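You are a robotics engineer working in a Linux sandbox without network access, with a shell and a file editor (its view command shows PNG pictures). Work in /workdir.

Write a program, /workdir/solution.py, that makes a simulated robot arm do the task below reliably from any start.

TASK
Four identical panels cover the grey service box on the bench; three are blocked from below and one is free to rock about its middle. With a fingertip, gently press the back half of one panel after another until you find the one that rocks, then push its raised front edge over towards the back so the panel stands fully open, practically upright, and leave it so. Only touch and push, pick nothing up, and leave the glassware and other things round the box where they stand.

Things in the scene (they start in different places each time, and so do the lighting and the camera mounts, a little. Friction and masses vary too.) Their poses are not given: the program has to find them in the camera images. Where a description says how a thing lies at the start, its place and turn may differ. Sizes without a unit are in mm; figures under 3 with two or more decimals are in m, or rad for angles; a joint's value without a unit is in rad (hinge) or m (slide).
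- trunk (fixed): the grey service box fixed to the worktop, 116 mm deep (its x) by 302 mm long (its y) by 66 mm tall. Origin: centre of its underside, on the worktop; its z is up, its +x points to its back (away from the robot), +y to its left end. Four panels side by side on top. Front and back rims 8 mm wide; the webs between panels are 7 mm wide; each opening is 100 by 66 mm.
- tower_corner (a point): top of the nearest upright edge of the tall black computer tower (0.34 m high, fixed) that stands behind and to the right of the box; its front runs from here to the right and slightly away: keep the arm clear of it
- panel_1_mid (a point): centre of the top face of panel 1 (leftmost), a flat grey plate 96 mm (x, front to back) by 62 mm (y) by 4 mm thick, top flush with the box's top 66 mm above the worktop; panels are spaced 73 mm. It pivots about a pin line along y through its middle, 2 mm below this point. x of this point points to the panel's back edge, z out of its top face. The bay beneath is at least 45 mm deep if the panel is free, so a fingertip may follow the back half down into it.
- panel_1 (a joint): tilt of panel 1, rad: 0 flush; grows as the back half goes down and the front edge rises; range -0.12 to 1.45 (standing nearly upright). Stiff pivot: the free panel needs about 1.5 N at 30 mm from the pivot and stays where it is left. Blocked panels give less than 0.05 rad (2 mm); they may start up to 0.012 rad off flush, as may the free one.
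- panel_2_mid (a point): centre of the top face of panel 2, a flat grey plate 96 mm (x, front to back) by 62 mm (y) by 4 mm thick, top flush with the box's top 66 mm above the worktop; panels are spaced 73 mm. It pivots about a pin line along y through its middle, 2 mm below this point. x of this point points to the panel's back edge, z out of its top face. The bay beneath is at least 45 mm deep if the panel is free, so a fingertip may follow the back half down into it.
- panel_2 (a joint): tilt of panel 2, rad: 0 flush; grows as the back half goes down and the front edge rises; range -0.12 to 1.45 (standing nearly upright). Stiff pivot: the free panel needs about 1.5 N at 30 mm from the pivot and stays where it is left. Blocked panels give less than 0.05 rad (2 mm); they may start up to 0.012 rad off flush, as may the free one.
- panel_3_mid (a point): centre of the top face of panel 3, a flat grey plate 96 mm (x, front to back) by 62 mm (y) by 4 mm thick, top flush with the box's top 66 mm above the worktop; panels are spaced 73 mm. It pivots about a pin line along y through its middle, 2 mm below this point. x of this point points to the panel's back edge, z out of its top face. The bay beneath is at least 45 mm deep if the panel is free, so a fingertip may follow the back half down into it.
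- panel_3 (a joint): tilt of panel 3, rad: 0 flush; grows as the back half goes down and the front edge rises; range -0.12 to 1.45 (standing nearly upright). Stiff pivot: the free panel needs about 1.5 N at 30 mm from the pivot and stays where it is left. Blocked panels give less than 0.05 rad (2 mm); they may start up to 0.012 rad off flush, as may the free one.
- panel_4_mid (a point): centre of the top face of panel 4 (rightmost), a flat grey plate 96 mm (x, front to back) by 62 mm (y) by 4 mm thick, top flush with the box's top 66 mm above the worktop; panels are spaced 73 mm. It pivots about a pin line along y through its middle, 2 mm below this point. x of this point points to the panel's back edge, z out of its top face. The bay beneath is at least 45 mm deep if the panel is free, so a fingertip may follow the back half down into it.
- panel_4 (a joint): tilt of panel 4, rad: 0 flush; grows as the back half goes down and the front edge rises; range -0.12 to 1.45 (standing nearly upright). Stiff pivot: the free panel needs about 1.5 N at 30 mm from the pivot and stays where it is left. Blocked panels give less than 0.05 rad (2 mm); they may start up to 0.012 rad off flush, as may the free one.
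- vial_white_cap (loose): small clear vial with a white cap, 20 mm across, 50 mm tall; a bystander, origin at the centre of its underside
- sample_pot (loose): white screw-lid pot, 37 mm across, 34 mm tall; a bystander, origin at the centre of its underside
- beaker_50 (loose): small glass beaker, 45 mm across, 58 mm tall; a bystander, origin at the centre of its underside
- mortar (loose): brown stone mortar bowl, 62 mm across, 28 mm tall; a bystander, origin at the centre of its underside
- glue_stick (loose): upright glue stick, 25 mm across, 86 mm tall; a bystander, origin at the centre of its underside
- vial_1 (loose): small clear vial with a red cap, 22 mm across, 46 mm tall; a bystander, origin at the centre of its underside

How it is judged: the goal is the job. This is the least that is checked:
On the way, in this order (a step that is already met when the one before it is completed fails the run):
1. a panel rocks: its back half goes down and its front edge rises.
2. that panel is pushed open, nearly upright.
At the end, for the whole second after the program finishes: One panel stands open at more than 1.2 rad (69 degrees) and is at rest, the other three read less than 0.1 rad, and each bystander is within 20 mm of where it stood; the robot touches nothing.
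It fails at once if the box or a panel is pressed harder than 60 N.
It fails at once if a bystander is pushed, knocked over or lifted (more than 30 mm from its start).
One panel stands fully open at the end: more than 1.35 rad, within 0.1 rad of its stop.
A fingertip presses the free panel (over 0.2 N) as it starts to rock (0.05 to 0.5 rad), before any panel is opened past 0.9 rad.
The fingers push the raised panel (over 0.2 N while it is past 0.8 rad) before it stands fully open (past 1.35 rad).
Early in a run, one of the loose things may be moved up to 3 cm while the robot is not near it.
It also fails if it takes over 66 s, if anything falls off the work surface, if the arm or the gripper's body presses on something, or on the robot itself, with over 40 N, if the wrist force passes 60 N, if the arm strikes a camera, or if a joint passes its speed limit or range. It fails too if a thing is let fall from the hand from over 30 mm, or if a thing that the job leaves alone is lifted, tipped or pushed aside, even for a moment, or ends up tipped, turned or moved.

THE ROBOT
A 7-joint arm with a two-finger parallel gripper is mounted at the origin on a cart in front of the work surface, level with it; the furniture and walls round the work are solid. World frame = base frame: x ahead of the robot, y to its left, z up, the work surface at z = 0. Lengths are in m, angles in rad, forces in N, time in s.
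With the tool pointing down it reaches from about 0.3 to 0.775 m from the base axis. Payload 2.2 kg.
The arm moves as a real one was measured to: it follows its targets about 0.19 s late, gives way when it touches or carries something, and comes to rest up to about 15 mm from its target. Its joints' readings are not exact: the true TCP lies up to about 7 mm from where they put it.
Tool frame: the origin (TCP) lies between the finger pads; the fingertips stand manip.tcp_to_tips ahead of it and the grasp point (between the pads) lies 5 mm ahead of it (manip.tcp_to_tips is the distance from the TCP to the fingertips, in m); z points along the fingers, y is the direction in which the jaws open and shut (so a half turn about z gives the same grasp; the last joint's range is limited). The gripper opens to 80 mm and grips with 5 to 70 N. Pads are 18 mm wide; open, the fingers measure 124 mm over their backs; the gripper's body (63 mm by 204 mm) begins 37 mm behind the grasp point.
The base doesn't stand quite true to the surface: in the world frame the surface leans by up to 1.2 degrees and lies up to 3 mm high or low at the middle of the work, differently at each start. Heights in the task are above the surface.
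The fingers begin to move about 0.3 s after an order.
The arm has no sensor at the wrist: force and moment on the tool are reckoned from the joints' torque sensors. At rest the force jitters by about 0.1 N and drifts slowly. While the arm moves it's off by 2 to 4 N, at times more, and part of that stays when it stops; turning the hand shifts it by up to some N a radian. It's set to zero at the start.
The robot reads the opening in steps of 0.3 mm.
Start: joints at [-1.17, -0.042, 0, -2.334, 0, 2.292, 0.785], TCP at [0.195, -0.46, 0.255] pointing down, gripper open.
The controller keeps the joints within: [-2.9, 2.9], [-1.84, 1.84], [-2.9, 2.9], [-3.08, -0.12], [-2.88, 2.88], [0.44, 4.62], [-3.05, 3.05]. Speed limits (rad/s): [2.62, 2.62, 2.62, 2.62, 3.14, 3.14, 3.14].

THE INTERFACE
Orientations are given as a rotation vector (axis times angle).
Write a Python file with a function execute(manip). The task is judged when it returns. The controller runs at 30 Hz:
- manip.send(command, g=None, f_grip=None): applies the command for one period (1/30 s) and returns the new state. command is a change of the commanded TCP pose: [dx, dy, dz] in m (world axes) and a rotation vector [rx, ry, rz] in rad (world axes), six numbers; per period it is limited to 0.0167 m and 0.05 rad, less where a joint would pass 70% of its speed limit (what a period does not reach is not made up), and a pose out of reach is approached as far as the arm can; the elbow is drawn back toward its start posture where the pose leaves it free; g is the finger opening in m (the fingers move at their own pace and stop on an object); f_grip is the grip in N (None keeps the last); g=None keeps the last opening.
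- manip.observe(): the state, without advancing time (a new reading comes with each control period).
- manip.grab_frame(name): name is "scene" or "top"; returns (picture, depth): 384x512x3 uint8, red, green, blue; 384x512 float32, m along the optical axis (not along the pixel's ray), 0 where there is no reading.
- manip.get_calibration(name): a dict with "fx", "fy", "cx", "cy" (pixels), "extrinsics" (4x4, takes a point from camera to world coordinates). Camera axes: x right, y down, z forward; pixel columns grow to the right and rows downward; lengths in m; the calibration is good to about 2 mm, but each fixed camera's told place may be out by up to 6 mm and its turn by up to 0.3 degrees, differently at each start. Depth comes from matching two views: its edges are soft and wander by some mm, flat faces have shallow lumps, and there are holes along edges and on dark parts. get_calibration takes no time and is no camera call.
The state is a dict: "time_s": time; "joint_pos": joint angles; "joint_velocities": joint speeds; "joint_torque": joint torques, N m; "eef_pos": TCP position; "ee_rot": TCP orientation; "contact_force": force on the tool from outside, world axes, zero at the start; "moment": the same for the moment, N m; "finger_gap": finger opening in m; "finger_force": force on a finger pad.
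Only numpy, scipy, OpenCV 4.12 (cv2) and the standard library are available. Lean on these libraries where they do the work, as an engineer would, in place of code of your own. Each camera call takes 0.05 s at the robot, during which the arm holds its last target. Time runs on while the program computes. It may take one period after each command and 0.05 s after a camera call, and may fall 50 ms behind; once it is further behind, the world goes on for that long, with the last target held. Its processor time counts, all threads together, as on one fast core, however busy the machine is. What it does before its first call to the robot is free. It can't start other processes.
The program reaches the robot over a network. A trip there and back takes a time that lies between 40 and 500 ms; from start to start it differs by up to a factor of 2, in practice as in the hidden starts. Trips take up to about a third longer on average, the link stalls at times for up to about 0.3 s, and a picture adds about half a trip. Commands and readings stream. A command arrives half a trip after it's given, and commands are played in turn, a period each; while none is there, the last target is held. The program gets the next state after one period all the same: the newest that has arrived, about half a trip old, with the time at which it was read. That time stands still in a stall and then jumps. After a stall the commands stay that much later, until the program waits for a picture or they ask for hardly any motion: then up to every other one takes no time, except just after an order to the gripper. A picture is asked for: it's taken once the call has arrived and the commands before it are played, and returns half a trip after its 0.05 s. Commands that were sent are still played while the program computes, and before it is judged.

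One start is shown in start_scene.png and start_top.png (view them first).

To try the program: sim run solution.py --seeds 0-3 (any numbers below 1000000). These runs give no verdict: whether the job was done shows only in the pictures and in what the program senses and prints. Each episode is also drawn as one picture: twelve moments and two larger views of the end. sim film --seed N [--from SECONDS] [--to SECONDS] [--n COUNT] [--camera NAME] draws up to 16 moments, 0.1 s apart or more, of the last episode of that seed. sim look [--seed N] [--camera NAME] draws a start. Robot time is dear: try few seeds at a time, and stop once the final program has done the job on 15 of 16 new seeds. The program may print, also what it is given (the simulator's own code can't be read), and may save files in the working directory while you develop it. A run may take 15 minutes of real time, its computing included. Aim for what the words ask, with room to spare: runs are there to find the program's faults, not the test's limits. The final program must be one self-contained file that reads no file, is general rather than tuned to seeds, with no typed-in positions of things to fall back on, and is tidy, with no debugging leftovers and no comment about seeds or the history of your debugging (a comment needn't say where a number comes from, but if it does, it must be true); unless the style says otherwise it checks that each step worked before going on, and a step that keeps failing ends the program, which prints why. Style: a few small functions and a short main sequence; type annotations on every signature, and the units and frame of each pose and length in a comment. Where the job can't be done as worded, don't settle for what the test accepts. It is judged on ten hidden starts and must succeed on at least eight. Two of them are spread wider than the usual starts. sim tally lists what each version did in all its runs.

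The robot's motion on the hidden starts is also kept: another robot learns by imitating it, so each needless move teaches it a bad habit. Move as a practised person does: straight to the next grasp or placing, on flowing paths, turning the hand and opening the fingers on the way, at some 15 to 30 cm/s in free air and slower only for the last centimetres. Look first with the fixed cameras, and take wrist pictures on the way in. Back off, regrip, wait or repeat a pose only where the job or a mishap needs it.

View /workdir/start_scene.png

View /workdir/start_top.png

```bash
cd /workdir; ls -la; sim --help; sim run --help; sim look --help; sim film --help; python3 -V; nproc
```

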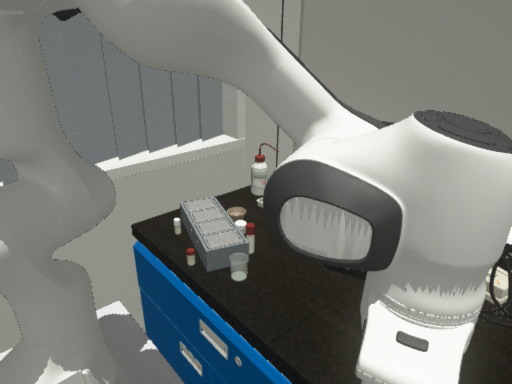

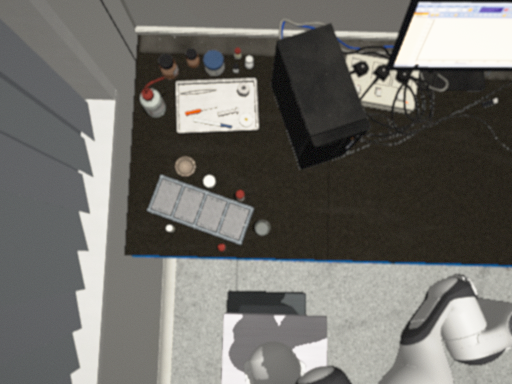

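```text
total 540
drwxr-xr-x  3 agent agent   4096 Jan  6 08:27 .
drwxr-xr-x 23 root  root    4096 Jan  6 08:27 ..
drwxr-xr-x  2 agent agent   4096 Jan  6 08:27 pics
-rw-r--r--  1 agent agent 248871 Jan  1  1970 start_scene.png
-rw-r--r--  1 agent agent 290214 Jan  1  1970 start_top.png
usage: sim [-h] {run,look,film,tally} ...

positional arguments:
  {run,look,film,tally}

options:
  -h, --help            show this help message and exit
usage: sim run [-h] [--seeds SEEDS] [--film] program

positional arguments:
  program

options:
  -h, --help     show this help message and exit
  --seeds SEEDS
  --film
usage: sim look [-h] [--seed SEED] [--camera CAMERA]

options:
  -h, --help       show this help message and exit
  --seed SEED
  --camera CAMERA
usage: sim film [-h] [--seed SEED] [--from START] [--to STOP] [--n N]
                [--camera CAMERA]

options:
  -h, --help       show this help message and exit
  --seed SEED
  --from START
  --to STOP
  --n N
  --camera CAMERA
Python 3.13.15
4
```

```bash
cd /workdir; mkdir -p data; cat > grab.py <<'E'
import numpy as np, pickle, os, time
def execute(manip):
    d={}
    d['s']=manip.observe()
    for n in ('top','scene'):
        d[n]=[manip.grab_frame(n) for _ in range(3)]
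        d[n+'_cal']=manip.get_calibration(n)
        print(manip.observe()['time_s'])
    d['tips']=manip.tcp_to_tips
    k=len(os.listdir('data'))
    print(k,d['s'],d['tips'],d['top_cal'],d['scene_cal'],[a for a in dir(manip) if a[0]!='_'])
    pickle.dump(d,open(f'data/g{k}.pkl','wb'))
E
time sim run grab.py --seeds 0-5; ls data pics
```

```text
seed 0: ran (2.42 s)
  peaks (forces smoothed over 0.04 s; joint_speed as a share of its limit): {'wrist_N': 0.09, 'joint_speed': 0.0}
  printed:
    0.5333
    1.0667
    3 {'time_s': 0.0, 'joint_pos': array([-1.17010485e+00, -4.28202615e-02,  3.31061391e-04, -2.33365300e+00,
           -5.51332406e-08,  2.29269517e+00,  7.85409782e-01]), 'joint_velocities': array([-1.82346677e-03, -7.59130952e-04, -1.65925011e-03,  1.43835310e-05,
            1.01196793e-03,  3.49395710e-03, -1.13617374e-04]), 'joint_torque': array([-1.88540240e-01, -2.62102641e+01, -1.64726520e-01,  2.06580134e+01,
            4.73477582e-01,  2.21781873e+00,  1.52615179e-02]), 'eef_pos': array([ 0.1953216 , -0.46066838,  0.25561395]), 'ee_rot': array([ 2.61850068e+00, -1.73393157e+00,  2.42608128e-03]), 'contact_force': array([0., 0., 0.]), 'moment': array([-0.00135259, -0.0008749 , -0.00203451]), 'finger_force': 0.0, 'finger_gap': 0.080384} 0.0136 {'fx': 482.2945767227971, 'fy': 482.2945767227971, 'cx': 247.78624210790792, 'cy': 193.08915123275884, 'extrinsics': array([[ 2.62482109e-03, -9.89199147e-01,  1.46554285e-01,
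             3.28631751e-01],
           [-9.99956235e-01, -1.28032537e-03,  9.26762018e-03,
             1.04903771e-01],
           [-8.97988481e-03, -1.46572196e-01, -9.89159215e-01,
             1.50822386e+00],
           [ 0.00000000e+00,  0.00000000e+00,  0.00000000e+00,
             1.00000000e+00]])} {'fx': 377.0604359003961, 'fy': 377.0604359003961, 'cx': 251.49078661145782, 'cy': 190.58680419796832, 'extrinsics': array([[ 0.76875492, -0.27127084,  0.57916147, -0.05626978],
           [-0.63842904, -0.27207129,  0.71998998, -0.60035508],
           [-0.03773909, -0.92324934, -0.38234333,  0.57227142],
           [ 0.        ,  0.        ,  0.        ,  1.        ]])} ['PlanningError', 'get_calibration', 'grab_frame', 'observe', 'send', 'tcp_to_tips']
seed 1: ran (2.6 s)
  peaks (forces smoothed over 0.04 s; joint_speed as a share of its limit): {'wrist_N': 0.06, 'joint_speed': 0.0}
  printed:
    0.5833
    1.25
    2 {'time_s': 0.0, 'joint_pos': array([-1.17009885e+00, -4.28196283e-02,  1.38240278e-04, -2.33366090e+00,
            1.54978997e-06,  2.29270903e+00,  7.85397526e-01]), 'joint_velocities': array([-0.00154349, -0.00114804,  0.00181436,  0.00080576,  0.00108809,
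            0.0013859 ,  0.00058283]), 'joint_torque': array([ 3.74981256e-01, -2.62621232e+01,  4.42190535e-01,  2.06717073e+01,
            5.13909786e-01,  2.23020579e+00,  1.15141908e-02]), 'eef_pos': array([ 0.19523621, -0.4607042 ,  0.25561145]), 'ee_rot': array([ 2.61835254e+00, -1.73416391e+00,  2.44109677e-03]), 'contact_force': array([0., 0., 0.]), 'moment': array([ 0.00200767, -0.00459346,  0.00135902]), 'finger_force': 0.0, 'finger_gap': 0.080384} 0.0136 {'fx': 482.2945767227971, 'fy': 482.2945767227971, 'cx': 247.78624210790792, 'cy': 193.08915123275884, 'extrinsics': array([[-0.0190921 , -0.99417533,  0.10607031,  0.35276369],
           [-0.99980115,  0.01837311, -0.0077516 ,  0.11264708],
           [ 0.00575761, -0.10619721, -0.99432842,  1.50357489],
           [ 0.        ,  0.        ,  0.        ,  1.        ]])} {'fx': 377.0604359003961, 'fy': 377.0604359003961, 'cx': 251.49078661145782, 'cy': 190.58680419796832, 'extrinsics': array([[ 0.76897685, -0.26762108,  0.58056314, -0.03061347],
           [-0.6390913 , -0.29995801,  0.70822843, -0.57491794],
           [-0.0153923 , -0.91564412, -0.40169507,  0.58951935],
           [ 0.        ,  0.        ,  0.        ,  1.        ]])} ['PlanningError', 'get_calibration', 'grab_frame', 'observe', 'send', 'tcp_to_tips']
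seed 2: ran (2.42 s)
  peaks (forces smoothed over 0.04 s; joint_speed as a share of its limit): {'wrist_N': 0.06, 'joint_speed': 0.0}
  printed:
    0.5583
    1.0833
    1 {'time_s': 0.0, 'joint_pos': array([-1.17009036e+00, -4.28132855e-02,  3.72371552e-04, -2.33365324e+00,
           -5.07793052e-06,  2.29271658e+00,  7.85401583e-01]), 'joint_velocities': array([ 0.00106742,  0.0010774 ,  0.00130655, -0.00077542,  0.0010092 ,
            0.00078773,  0.00032083]), 'joint_torque': array([ -0.32063017, -26.1817954 ,  -0.35866112,  20.66724805,
             0.49113782,   2.22345174,  -0.04493887]), 'eef_pos': array([ 0.19534818, -0.46066119,  0.25561225]), 'ee_rot': array([ 2.61854864e+00, -1.73383662e+00,  2.43990265e-03]), 'contact_force': array([0., 0., 0.]), 'moment': array([ 0.00050563,  0.00263788, -0.00143669]), 'finger_force': 0.0, 'finger_gap': 0.080384} 0.0136 {'fx': 482.2945767227971, 'fy': 482.2945767227971, 'cx': 247.78624210790792, 'cy': 193.08915123275884, 'extrinsics': array([[-0.02913313, -0.98879582,  0.14640383,  0.30877594],
           [-0.9993562 ,  0.03188077,  0.01645583,  0.08225887],
           [-0.02093892, -0.14583017, -0.98908803,  1.5283206 ],
           [ 0.        ,  0.        ,  0.        ,  1.        ]])} {'fx': 377.0604359003961, 'fy': 377.0604359003961, 'cx': 251.49078661145782, 'cy': 190.58680419796832, 'extrinsics': array([[ 0.77254158, -0.24785745,  0.58459061, -0.06317501],
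           [-0.63495895, -0.29782423,  0.71283088, -0.60228278],
           [-0.0025752 , -0.92188254, -0.38746091,  0.57343496],
           [ 0.        ,  0.        ,  0.        ,  1.        ]])} ['PlanningError', 'get_calibration', 'grab_frame', 'observe', 'send', 'tcp_to_tips']
seed 3: ran (2.39 s)
  peaks (forces smoothed over 0.04 s; joint_speed as a share of its limit): {'wrist_N': 0.07, 'joint_speed': 0.0}
  printed:
    0.5
    1.05
    0 {'time_s': 0.0, 'joint_pos': array([-1.17009118e+00, -4.28226696e-02,  4.74366705e-04, -2.33365439e+00,
            9.88640654e-06,  2.29270329e+00,  7.85403387e-01]), 'joint_velocities': array([ 1.46889335e-04,  7.09706691e-04, -4.69610567e-04, -6.12634781e-04,
            5.93434228e-05, -8.87451720e-04,  7.15161482e-05]), 'joint_torque': array([ -0.57942823, -26.46456641,  -0.66137603,  20.46433631,
             0.48841812,   2.23171929,   0.02916045]), 'eef_pos': array([ 0.1953948 , -0.46063875,  0.25561527]), 'ee_rot': array([ 2.61863332e+00, -1.73372430e+00,  2.43933305e-03]), 'contact_force': array([0., 0., 0.]), 'moment': array([-0.00133619, -0.00185755, -0.00284052]), 'finger_force': 0.0, 'finger_gap': 0.080384} 0.0136 {'fx': 482.2945767227971, 'fy': 482.2945767227971, 'cx': 247.78624210790792, 'cy': 193.08915123275884, 'extrinsics': array([[-0.01227211, -0.98868346,  0.1495139 ,  0.29919566],
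           [-0.99987209,  0.01366727,  0.00830733,  0.09428899],
           [-0.01025677, -0.14939282, -0.98872473,  1.51838326],
           [ 0.        ,  0.        ,  0.        ,  1.        ]])} {'fx': 377.0604359003961, 'fy': 377.0604359003961, 'cx': 251.49078661145782, 'cy': 190.58680419796832, 'extrinsics': array([[ 0.78932671, -0.2032408 ,  0.57935871, -0.063106  ],
           [-0.61286996, -0.31736578,  0.72365004, -0.58590984],
           [ 0.03679342, -0.92626785, -0.37506547,  0.57243426],
           [ 0.        ,  0.        ,  0.        ,  1.        ]])} ['PlanningError', 'get_calibration', 'grab_frame', 'observe', 'send', 'tcp_to_tips']
seed 4: ran (2.78 s)
  peaks (forces smoothed over 0.04 s; joint_speed as a share of its limit): {'wrist_N': 0.06, 'joint_speed': 0.0}
  printed:
    0.6917
    1.4083
    5 {'time_s': 0.0, 'joint_pos': array([-1.17009738e+00, -4.28219882e-02,  1.66471069e-04, -2.33365158e+00,
            2.81326075e-06,  2.29270434e+00,  7.85390167e-01]), 'joint_velocities': array([-5.73204647e-04, -1.23035768e-03, -7.23875802e-04,  7.56867840e-04,
            1.14588994e-03,  1.72762229e-05, -2.61125625e-04]), 'joint_torque': array([  0.29454182, -26.45317553,   0.27022269,  20.57128279,
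             0.45169305,   2.27946734,  -0.06161632]), 'eef_pos': array([ 0.19525105, -0.46070109,  0.25561623]), 'ee_rot': array([ 2.61838054e+00, -1.73411428e+00,  2.45004131e-03]), 'contact_force': array([0., 0., 0.]), 'moment': array([ 0.00527602, -0.00378946,  0.00566585]), 'finger_force': 0.0, 'finger_gap': 0.080384} 0.0136 {'fx': 482.2945767227971, 'fy': 482.2945767227971, 'cx': 247.78624210790792, 'cy': 193.08915123275884, 'extrinsics': array([[-0.0326002 , -0.99001869,  0.13711391,  0.34769225],
           [-0.99943565,  0.03117914, -0.0124996 ,  0.1144992 ],
           [ 0.00809974, -0.13744402, -0.99047642,  1.50246136],
           [ 0.        ,  0.        ,  0.        ,  1.        ]])} {'fx': 377.0604359003961, 'fy': 377.0604359003961, 'cx': 251.49078661145782, 'cy': 190.58680419796832, 'extrinsics': array([[ 0.76846995, -0.27805884,  0.57631347, -0.03793531],
           [-0.63987793, -0.3294401 ,  0.69428053, -0.56961039],
           [-0.00319007, -0.902304  , -0.43108853,  0.61335782],
           [ 0.        ,  0.        ,  0.        ,  1.        ]])} ['PlanningError', 'get_calibration', 'grab_frame', 'observe', 'send', 'tcp_to_tips']
seed 5: ran (2.59 s)
  peaks (forces smoothed over 0.04 s; joint_speed as a share of its limit): {'wrist_N': 0.12, 'joint_speed': 0.0}
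  printed:
    0.675
    1.25
    4 {'time_s': 0.0, 'joint_pos': array([-1.17009604e+00, -4.28167787e-02,  3.48356309e-04, -2.33366310e+00,
            4.02880890e-06,  2.29270333e+00,  7.85388324e-01]), 'joint_velocities': array([-0.00091049, -0.00195234,  0.0006129 , -0.0006554 ,  0.00042869,
           -0.00208375, -0.00086423]), 'joint_torque': array([ -0.21825744, -26.13767016,  -0.23618574,  20.63796861,
             0.45489097,   2.21730359,   0.0384825 ]), 'eef_pos': array([ 0.19533291, -0.46066076,  0.25560857]), 'ee_rot': array([ 2.61854368e+00, -1.73387557e+00,  2.42101257e-03]), 'contact_force': array([0., 0., 0.]), 'moment': array([-0.00044588,  0.00119349,  0.00191318]), 'finger_force': 0.0, 'finger_gap': 0.080384} 0.0136 {'fx': 482.2945767227971, 'fy': 482.2945767227971, 'cx': 247.78624210790792, 'cy': 193.08915123275884, 'extrinsics': array([[-0.01972046, -0.98787663,  0.15398333,  0.30506423],
           [-0.99967752,  0.02194719,  0.01277417,  0.08314864],
           [-0.01599881, -0.15368176, -0.98799087,  1.52659157],
           [ 0.        ,  0.        ,  0.        ,  1.        ]])} {'fx': 377.0604359003961, 'fy': 377.0604359003961, 'cx': 251.49078661145782, 'cy': 190.58680419796832, 'extrinsics': array([[ 0.75868827, -0.25064556,  0.60130601, -0.04935784],
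           [-0.6509864 , -0.25673411,  0.71435587, -0.576114  ],
           [-0.02467436, -0.93341545, -0.35794801,  0.56619936],
           [ 0.        ,  0.        ,  0.        ,  1.        ]])} ['PlanningError', 'get_calibration', 'grab_frame', 'observe', 'send', 'tcp_to_tips']
6 run
data:
g0.pkl
g1.pkl
g2.pkl
g3.pkl
g4.pkl
g5.pkl

pics:

real	0m12.945s
user	0m0.024s
sys	0m0.004s
```

```bash
cd /workdir; cat > viz.py <<'E'
import numpy as np,pickle,cv2
def cloud(dep,c):
    v,u=np.indices(dep.shape)
    P=np.stack([(u-c['cx'])/c['fx']*dep,(v-c['cy'])/c['fy']*dep,dep],-1)
    E=c['extrinsics'];return P@E[:3,:3].T+E[:3,3]
if __name__=='__main__':
  rows=[];rows2=[]
  for k in range(6):
    d=pickle.load(open(f'data/g{k}.pkl','rb'))
    r=[]
    for n,sl in (('top',np.s_[120:280,110:330]),('scene',np.s_[160:320,120:340])):
        im,dep=d[n][0];P=cloud(dep,d[n+'_cal'])
        h=cv2.applyColorMap(np.clip((P[...,2]+.02)/.12*255,0,255).astype('u1'),cv2.COLORMAP_JET);h[dep==0]=0
        r+=[im[sl][...,::-1],h[sl]]
    rows.append(cv2.resize(np.hstack(r),None,fx=2,fy=2,interpolation=cv2.INTER_CUBIC))
  cv2.imwrite('v0.png',np.vstack(rows[:3]));cv2.imwrite('v1.png',np.vstack(rows[3:]))
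E
python3 viz.py
```

View /workdir/v0.png

View /workdir/v1.png

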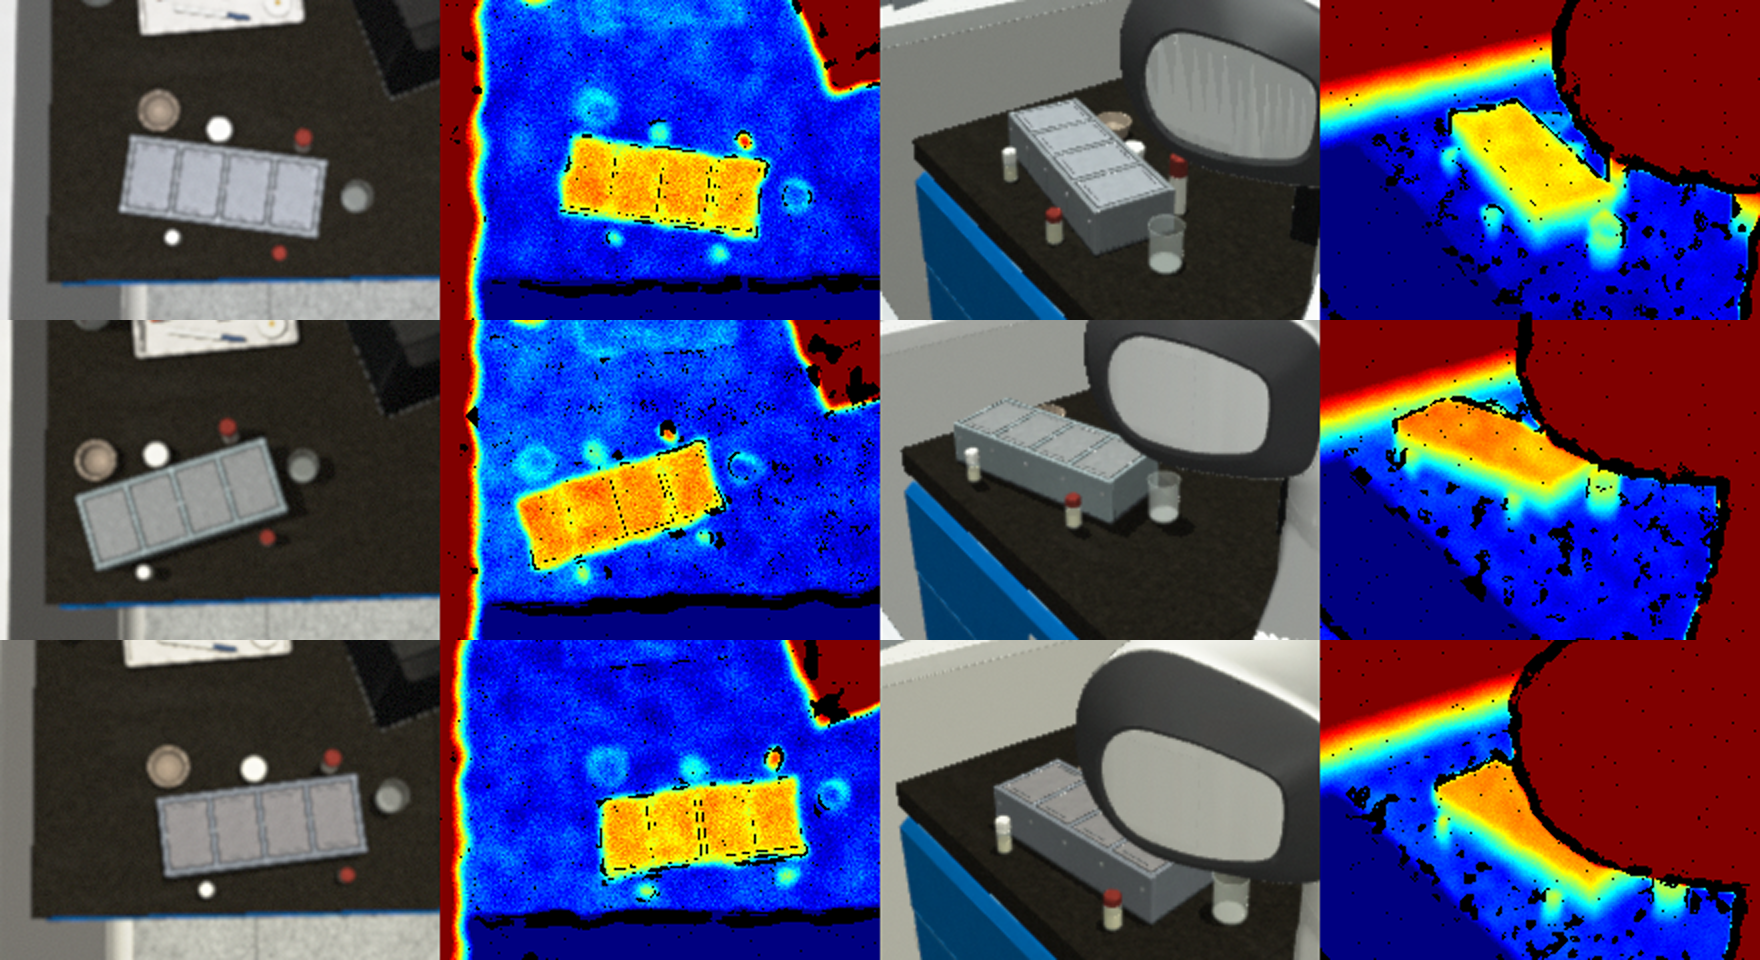

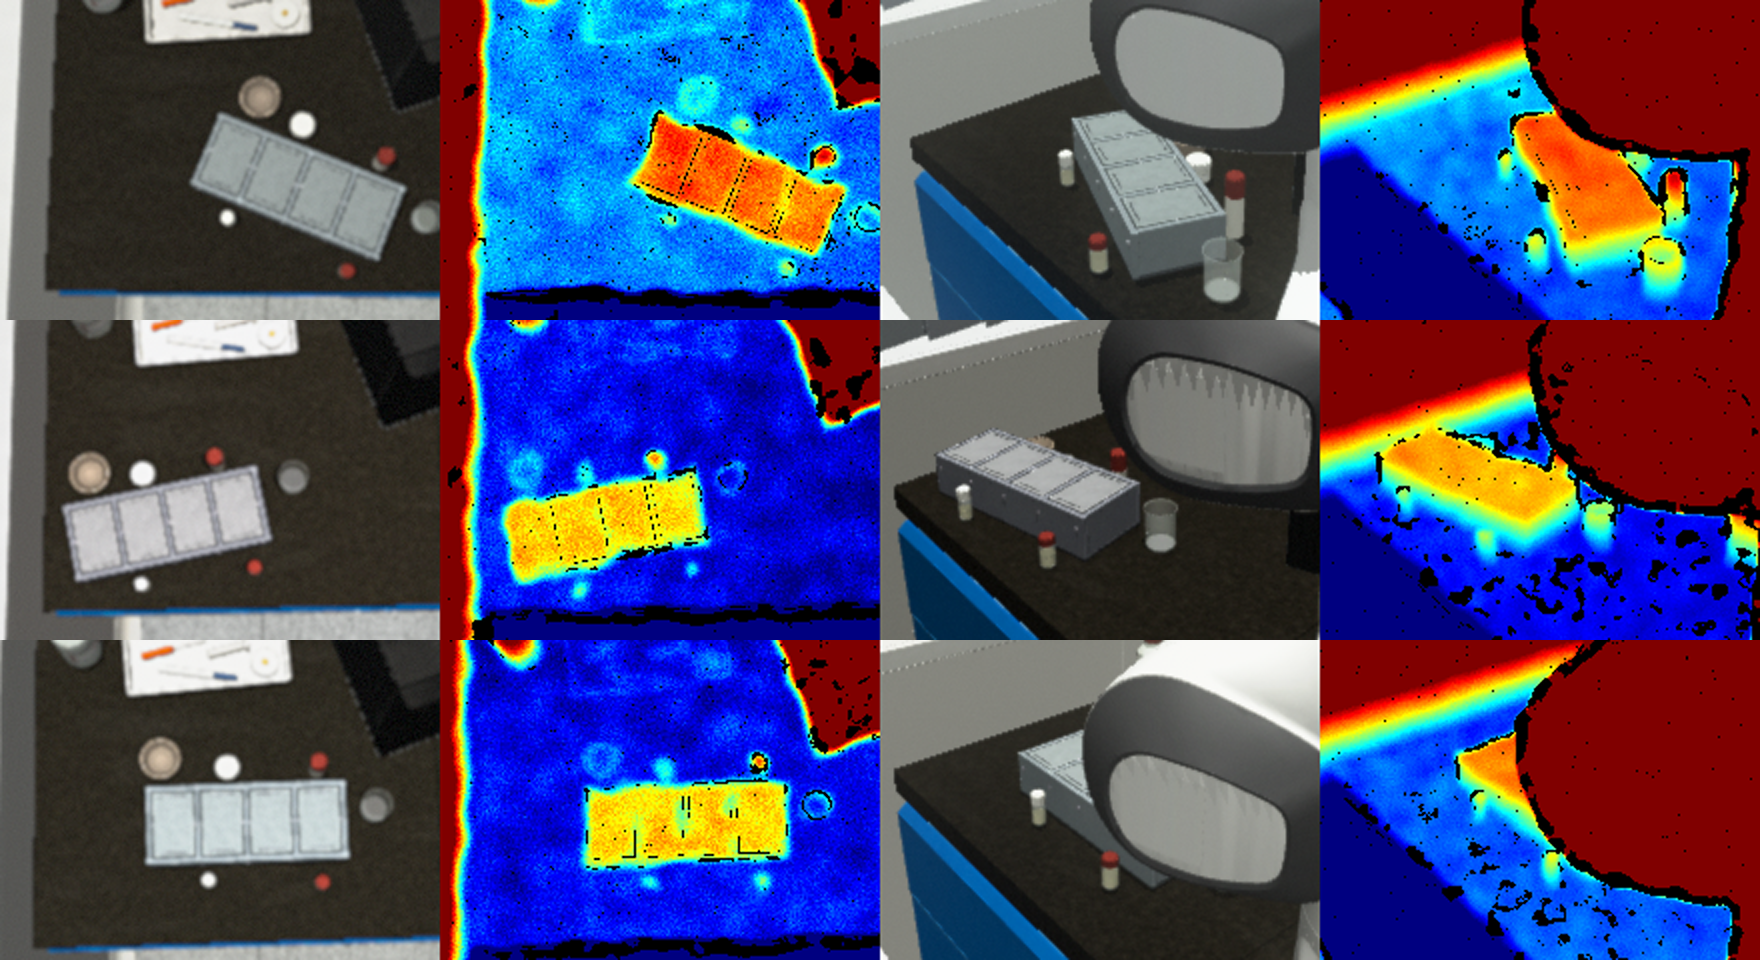

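```bash
cd /workdir; cat > an.py <<'E'
import numpy as np,pickle,cv2,glob
from viz import cloud
tiles=[]
for k in range(6):
    d=pickle.load(open(f'data/g{k}.pkl','rb'))
    for n in ('top','scene'):
        im,dep=d[n][0];P=cloud(dep,d[n+'_cal'])
        Q=P[dep>0]
        w=Q[(Q[:,0]>.35)&(Q[:,0]<.6)&(Q[:,1]>.35)]
        print(k,n,[ (z,np.round(np.percentile(w[(w[:,2]>z)&(w[:,2]<z+.05),1],[5,50]),3).tolist()) for z in (.1,.15,.2,.25,.3,.4) if ((w[:,2]>z)&(w[:,2]<z+.05)).sum()>5])
    im,dep=d['top'][0];P=cloud(dep,d['top_cal'])
    m=((P[...,2]>.045)&(P[...,2]<.1)&(dep>0)&(im.mean(2)>80)).astype('u1')
    m=cv2.morphologyEx(cv2.morphologyEx(m,cv2.MORPH_CLOSE,np.ones((3,3))),cv2.MORPH_OPEN,np.ones((11,11)))
    N,L=cv2.connectedComponents(m)
    for i in range(1,N):
        q=P[(L==i)&(dep>0)]
        print('   ',len(q),cv2.minAreaRect(q[:,:2].astype('f4')),np.median(q[:,2]))
    Q=P[dep>0]
    H=np.full((400,440),-.1)
    i=((1.0-Q[:,0])/.0025).astype(int);j=((.7-Q[:,1])/.0025).astype(int);ok=(i>=0)&(i<400)&(j>=0)&(j<440)
    np.maximum.at(H,(i[ok],j[ok]),Q[ok,2]);H=cv2.dilate(H,np.ones((2,2)))
    tiles.append(cv2.applyColorMap(np.clip((H+.05)/.45*255,0,255).astype('u1'),cv2.COLORMAP_JET))
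    print('frames differ',np.abs(d['top'][0][1]-d['top'][1][1])[170:230,170:240].mean(),np.abs(d['top'][0][0].astype(int)-d['top'][1][0]).mean())
cv2.imwrite('v0.png',np.vstack([np.hstack(tiles[:3]),np.hstack(tiles[3:])]))
E
python3 an.py
```

View /workdir/v0.png

```text
0 top [(0.1, [0.467, 0.475]), (0.15, [0.472, 0.498]), (0.2, [0.518, 0.533]), (0.25, [0.519, 0.535]), (0.3, [0.519, 0.534]), (0.4, [0.519, 0.533])]
0 scene [(0.1, [0.48, 0.484]), (0.15, [0.477, 0.487]), (0.2, [0.531, 0.545]), (0.25, [0.533, 0.542]), (0.3, [0.532, 0.543]), (0.4, [0.53, 0.542])]
    191 ((0.9397584795951843, 0.21345509588718414), (0.05499935522675514, 0.04168436676263809), 1.296893835067749) 0.07080329764295601
    1298 ((0.8532456159591675, -0.3413548171520233), (0.18074147403240204, 0.0966707170009613), 82.25935363769531) 0.05688658377202549
    3338 ((0.4605487585067749, 0.19285988807678223), (0.2971417009830475, 0.11921752244234085), 82.24177551269531) 0.06198869769597293
frames differ 0.061735243 1.6034037272135417
1 top [(0.1, [0.475, 0.478]), (0.15, [0.476, 0.484]), (0.2, [0.487, 0.521]), (0.25, [0.523, 0.537]), (0.3, [0.523, 0.536]), (0.4, [0.521, 0.532])]
1 scene [(0.1, [0.478, 0.483]), (0.15, [0.476, 0.482]), (0.2, [0.497, 0.537]), (0.25, [0.529, 0.539]), (0.3, [0.527, 0.538]), (0.4, [0.522, 0.537])]
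    200 ((0.9457884430885315, 0.21562789380550385), (0.05646273493766785, 0.04597635194659233), 1.641798734664917) 0.07234335994748042
    240 ((0.8782222270965576, -0.2707172930240631), (0.06374793499708176, 0.06175815314054489), 6.216465950012207) 0.05232092706670732
    556 ((0.8546381592750549, -0.37136000394821167), (0.09390687942504883, 0.07756064832210541), 86.65687561035156) 0.05070184060297567
    3366 ((0.47344067692756653, 0.2584831118583679), (0.11940108984708786, 0.30188801884651184), 15.48241138458252) 0.06439237011069976
frames differ 0.08839392 1.7046746148003473
2 top [(0.1, [0.482, 0.487]), (0.15, [0.485, 0.511]), (0.2, [0.497, 0.541]), (0.25, [0.533, 0.546]), (0.3, [0.531, 0.547]), (0.4, [0.532, 0.546])]
2 scene [(0.1, [0.477, 0.482]), (0.15, [0.476, 0.483]), (0.2, [0.525, 0.539]), (0.25, [0.527, 0.54]), (0.3, [0.528, 0.539]), (0.4, [0.517, 0.535])]
    154 ((0.9346868395805359, 0.22510147094726562), (0.035837262868881226, 0.04107063263654709), 86.62135314941406) 0.05507862097269978
    275 ((0.8469838500022888, -0.37566664814949036), (0.06563086062669754, 0.046889614313840866), 87.41898345947266) 0.05441472449335105
    3369 ((0.4509124159812927, 0.12809805572032928), (0.11652915924787521, 0.2946537435054779), 5.124938011169434) 0.06124768266153091
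frames differ 0.0546445 1.6034189860026042
3 top [(0.1, [0.474, 0.478]), (0.15, [0.474, 0.478]), (0.2, [0.48, 0.512]), (0.25, [0.522, 0.533]), (0.3, [0.521, 0.533]), (0.4, [0.522, 0.533])]
3 scene [(0.1, [0.468, 0.474]), (0.15, [0.465, 0.471]), (0.2, [0.469, 0.523]), (0.25, [0.517, 0.527]), (0.3, [0.516, 0.528]), (0.4, [0.516, 0.528])]
    186 ((1.062718391418457, 0.44737163186073303), (0.017940564081072807, 0.05774550884962082), 7.529061794281006) 0.06786879142803204
    325 ((1.0636069774627686, 0.3755181133747101), (0.018237879499793053, 0.09455976635217667), 1.9387481212615967) 0.0658130256245022
    340 ((1.0577069520950317, 0.1799822896718979), (0.016912970691919327, 0.09209045022726059), 5.379527568817139) 0.06678631213590691
    121 ((1.056137204170227, -0.35013556480407715), (0.0425836406648159, 0.018806632608175278), 69.29330444335938) 0.07151121866138954
    184 ((0.9427456855773926, 0.2122701108455658), (0.0555637925863266, 0.041879452764987946), 0.6069436073303223) 0.0694021884168039
    1242 ((0.8516528606414795, -0.33579835295677185), (0.1814073920249939, 0.09401881694793701), 79.35774230957031) 0.05731785892211838
    3488 ((0.4852234125137329, 0.08605483919382095), (0.3019055426120758, 0.12240675091743469), 68.10813903808594) 0.07074031662296365
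frames differ 0.07417213 1.622529771592882
4 top [(0.1, [0.475, 0.48]), (0.15, [0.478, 0.498]), (0.2, [0.501, 0.531]), (0.25, [0.521, 0.534]), (0.3, [0.521, 0.532]), (0.4, [0.521, 0.532])]
4 scene [(0.1, [0.476, 0.481]), (0.15, [0.474, 0.481]), (0.2, [0.503, 0.537]), (0.25, [0.525, 0.538]), (0.3, [0.525, 0.538]), (0.4, [0.522, 0.535])]
    174 ((0.9420589208602905, 0.2146347612142563), (0.04278777167201042, 0.047972459346055984), 89.8528060913086) 0.056126407429471836
    3144 ((0.45017099380493164, 0.27651482820510864), (0.11857589334249496, 0.2983438968658447), 9.666035652160645) 0.05879841672556507
frames differ 0.04376154 1.6065029568142362
5 top [(0.1, [0.479, 0.482]), (0.15, [0.481, 0.507]), (0.2, [0.528, 0.539]), (0.25, [0.527, 0.539]), (0.3, [0.528, 0.54]), (0.4, [0.53, 0.541])]
5 scene [(0.1, [0.476, 0.482]), (0.15, [0.475, 0.481]), (0.2, [0.502, 0.538]), (0.25, [0.527, 0.539]), (0.3, [0.526, 0.54]), (0.4, [0.494, 0.537])]
    479 ((0.8412302136421204, -0.37637025117874146), (0.07146608829498291, 0.08502504229545593), 7.414187431335449) 0.05274824828192859
    3317 ((0.4968376159667969, 0.14154352247714996), (0.1124517172574997, 0.296596884727478), 0.9322091341018677) 0.0578877288575832
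frames differ 0.059344586 1.609529283311632
```

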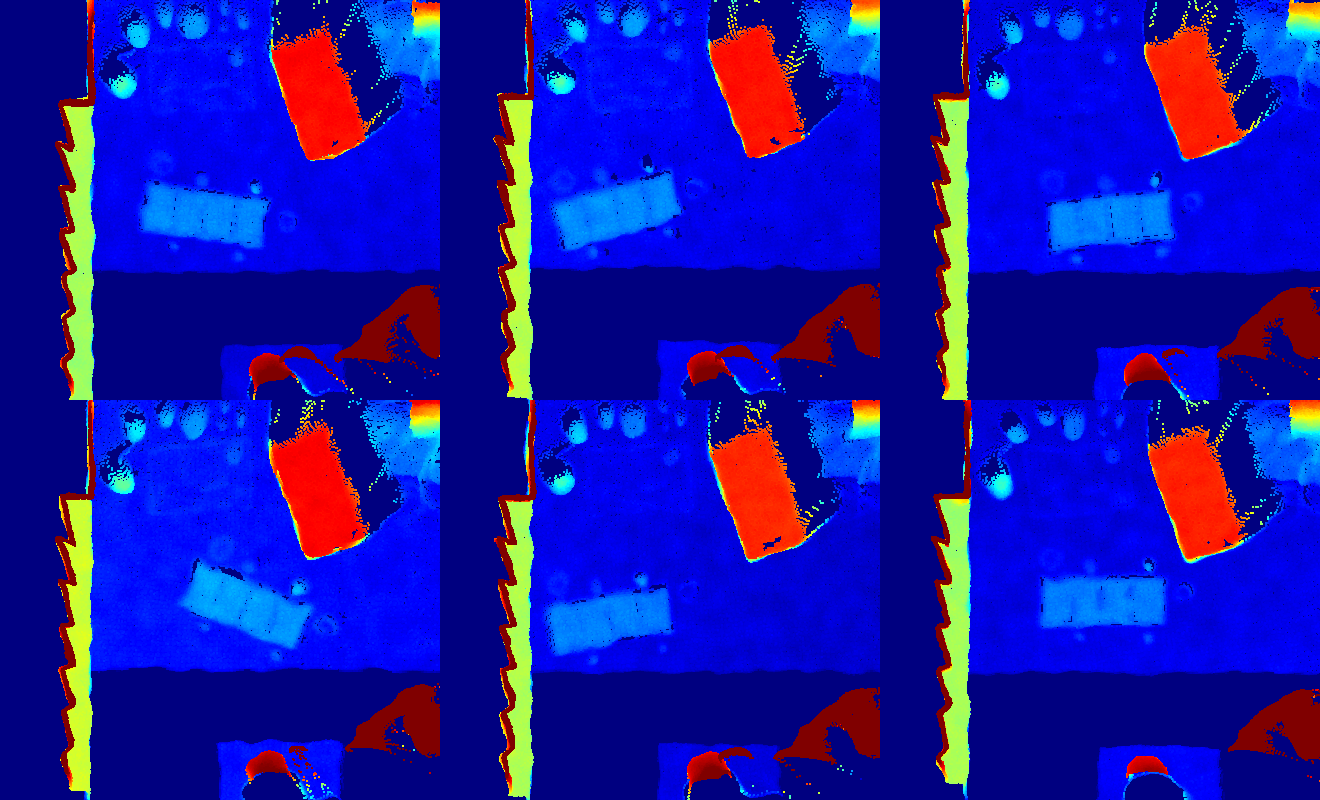

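```bash
cd /workdir; cat > exp1.py <<'E'
import numpy as np, pickle, cv2
from scipy.spatial.transform import Rotation as Rot
def cloud(dep,c):
    v,u=np.indices(dep.shape)
    P=np.stack([(u-c['cx'])/c['fx']*dep,(v-c['cy'])/c['fy']*dep,dep],-1)
    E=c['extrinsics'];return P@E[:3,:3].T+E[:3,3]
def execute(manip):
    D={'log':[],'pics':[]}
    cal={n:manip.get_calibration(n) for n in('top','scene')};D['cal']=cal
    def pic(tag):
        for n in('top','scene'): D['pics'].append((tag,n,manip.grab_frame(n),manip.observe()))
    pic('start')
    im,dep=D['pics'][0][2];P=cloud(dep,cal['top'])
    m=((P[...,2]>.045)&(P[...,2]<.1)&(dep>0)&(im.mean(2)>80)).astype('u1')
    m=cv2.morphologyEx(cv2.morphologyEx(m,cv2.MORPH_CLOSE,np.ones((3,3))),cv2.MORPH_OPEN,np.ones((11,11)))
    N,L,st,_=cv2.connectedComponentsWithStats(m);i=1+np.argmax(st[1:,4])
    q=P[(L==i)&(dep>0)];c,(w,h),a=cv2.minAreaRect(q[:,:2].astype('f4'))
    if w>h:a-=90
    a=np.radians((a+90)%180-90);Rb=Rot.from_euler('z',a);c=np.array([*c,.066]);print(c,a);D['box']=(c,a)
    s=manip.observe();cur={'p':s['eef_pos'].copy(),'R':Rot.from_rotvec(s['ee_rot'])}
    Rt=Rb*Rot.from_euler('x',np.pi)
    def step(p,R,tag):
        s=manip.send(np.r_[p-cur['p'],(R*cur['R'].inv()).as_rotvec()],g=0.0,f_grip=20);cur['p']=p.copy();cur['R']=R
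        D['log'].append((tag,p.copy(),R.as_rotvec(),s));return s
    def move(p,T,tag,bow=np.zeros(3)):
        p0,R0=cur['p'],cur['R'];rv=(Rt*R0.inv()).as_rotvec();n=int(T*30)
        for k in range(1,n+1):
            u=k/n;u=u**3*(10-15*u+6*u*u);step(p0+(p-p0)*u+bow*4*u*(1-u),Rot.from_rotvec(rv*u)*R0,tag)
    def hold(T,tag):
        for k in range(int(T*30)):s=step(cur['p'],cur['R'],tag)
        return s
    for j in range(4):
        tgt=c+Rb.apply([.028,(j-1.5)*.073,.0136+.025])
        if j==0: move(tgt,3.0,'go',np.array([.04,0,.06]))
        else: move(tgt,.8,'go')
        s=hold(.7,'hold');print('err',(s['eef_pos']-tgt).round(4),s['contact_force'].round(1))
        if j==0:pic('hover')
        f0=s['contact_force'][2]
        for k in range(70):
            s=step(cur['p']+[0,0,-.001],Rt,'press')
            if s['contact_force'][2]-f0>7 or s['eef_pos'][2]-.0136<.066-.012:break
        s=hold(.5,'rest');print('press',j,Rb.inv().apply(s['eef_pos']-c-[0,0,.0136]).round(4),(cur['p']-s['eef_pos']).round(4),s['contact_force'].round(1))
        pic(f'press{j}')
        free=s['eef_pos'][2]-.0136<.066-.011
        move(tgt+[0,0,.025*free],.6,'up')
        if free:break
    hold(.5,'hold');pic('end')
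    pickle.dump(D,open(f'data/e{c[1]:.3f}.pkl','wb'))
E
sim run exp1.py --seeds 2-3; ls data pics
```

```text
seed 2: ran (18.81 s)
  peaks (forces smoothed over 0.04 s; joint_speed as a share of its limit): {'wrist_N': 15.08, 'joint_speed': 0.28}
  printed:
    [0.47344068 0.25848311 0.066     ] 0.270219054809219
    err [-0.0023 -0.0026  0.0009] [0.1 0.7 1.8]
    press 0 [ 0.025  -0.1114  0.0017] [ 0.0023  0.0026 -0.0167] [-6.1 -0.4 15.9]
    err [ 0.0022 -0.0024 -0.0018] [-0.3  1.2 -0.6]
    press 1 [ 0.024  -0.0394  0.0028] [ 0.003   0.0039 -0.0168] [-5.4 -1.8 12.1]
    err [ 0.0002 -0.0024  0.002 ] [-1.2  0.7  0.3]
    press 2 [ 0.0265  0.0329 -0.0252] [ 0.0005  0.0038 -0.0068] [-0.2  2.6  3.3]
seed 3: ran (14.2 s)
  peaks (forces smoothed over 0.04 s; joint_speed as a share of its limit): {'wrist_N': 15.55, 'joint_speed': 0.21}
  printed:
    [0.46054876 0.19285989 0.066     ] -0.1354065614123158
    err [-0.0027 -0.0025  0.0017] [-2.4 -0.5 -1. ]
    press 0 [ 0.0248 -0.1122 -0.002 ] [ 0.0036  0.0023 -0.013 ] [-7.4 -1.7 13.3]
    err [ 0.0001 -0.0032  0.0015] [-1.7 -0.1 -2.2]
    press 1 [ 0.0278 -0.0393 -0.0172] [ 0.0006  0.0027 -0.0098] [-1.6 -0.2  2.7]
seed 2 drawn, picture: /workdir/pics/film_8_2.png
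seed 3 drawn, picture: /workdir/pics/film_8_3.png
2 run
data:
e0.193.pkl
e0.258.pkl
g0.pkl
g1.pkl
g2.pkl
g3.pkl
g4.pkl
g5.pkl

pics:
film_8_2.png
film_8_3.png
```

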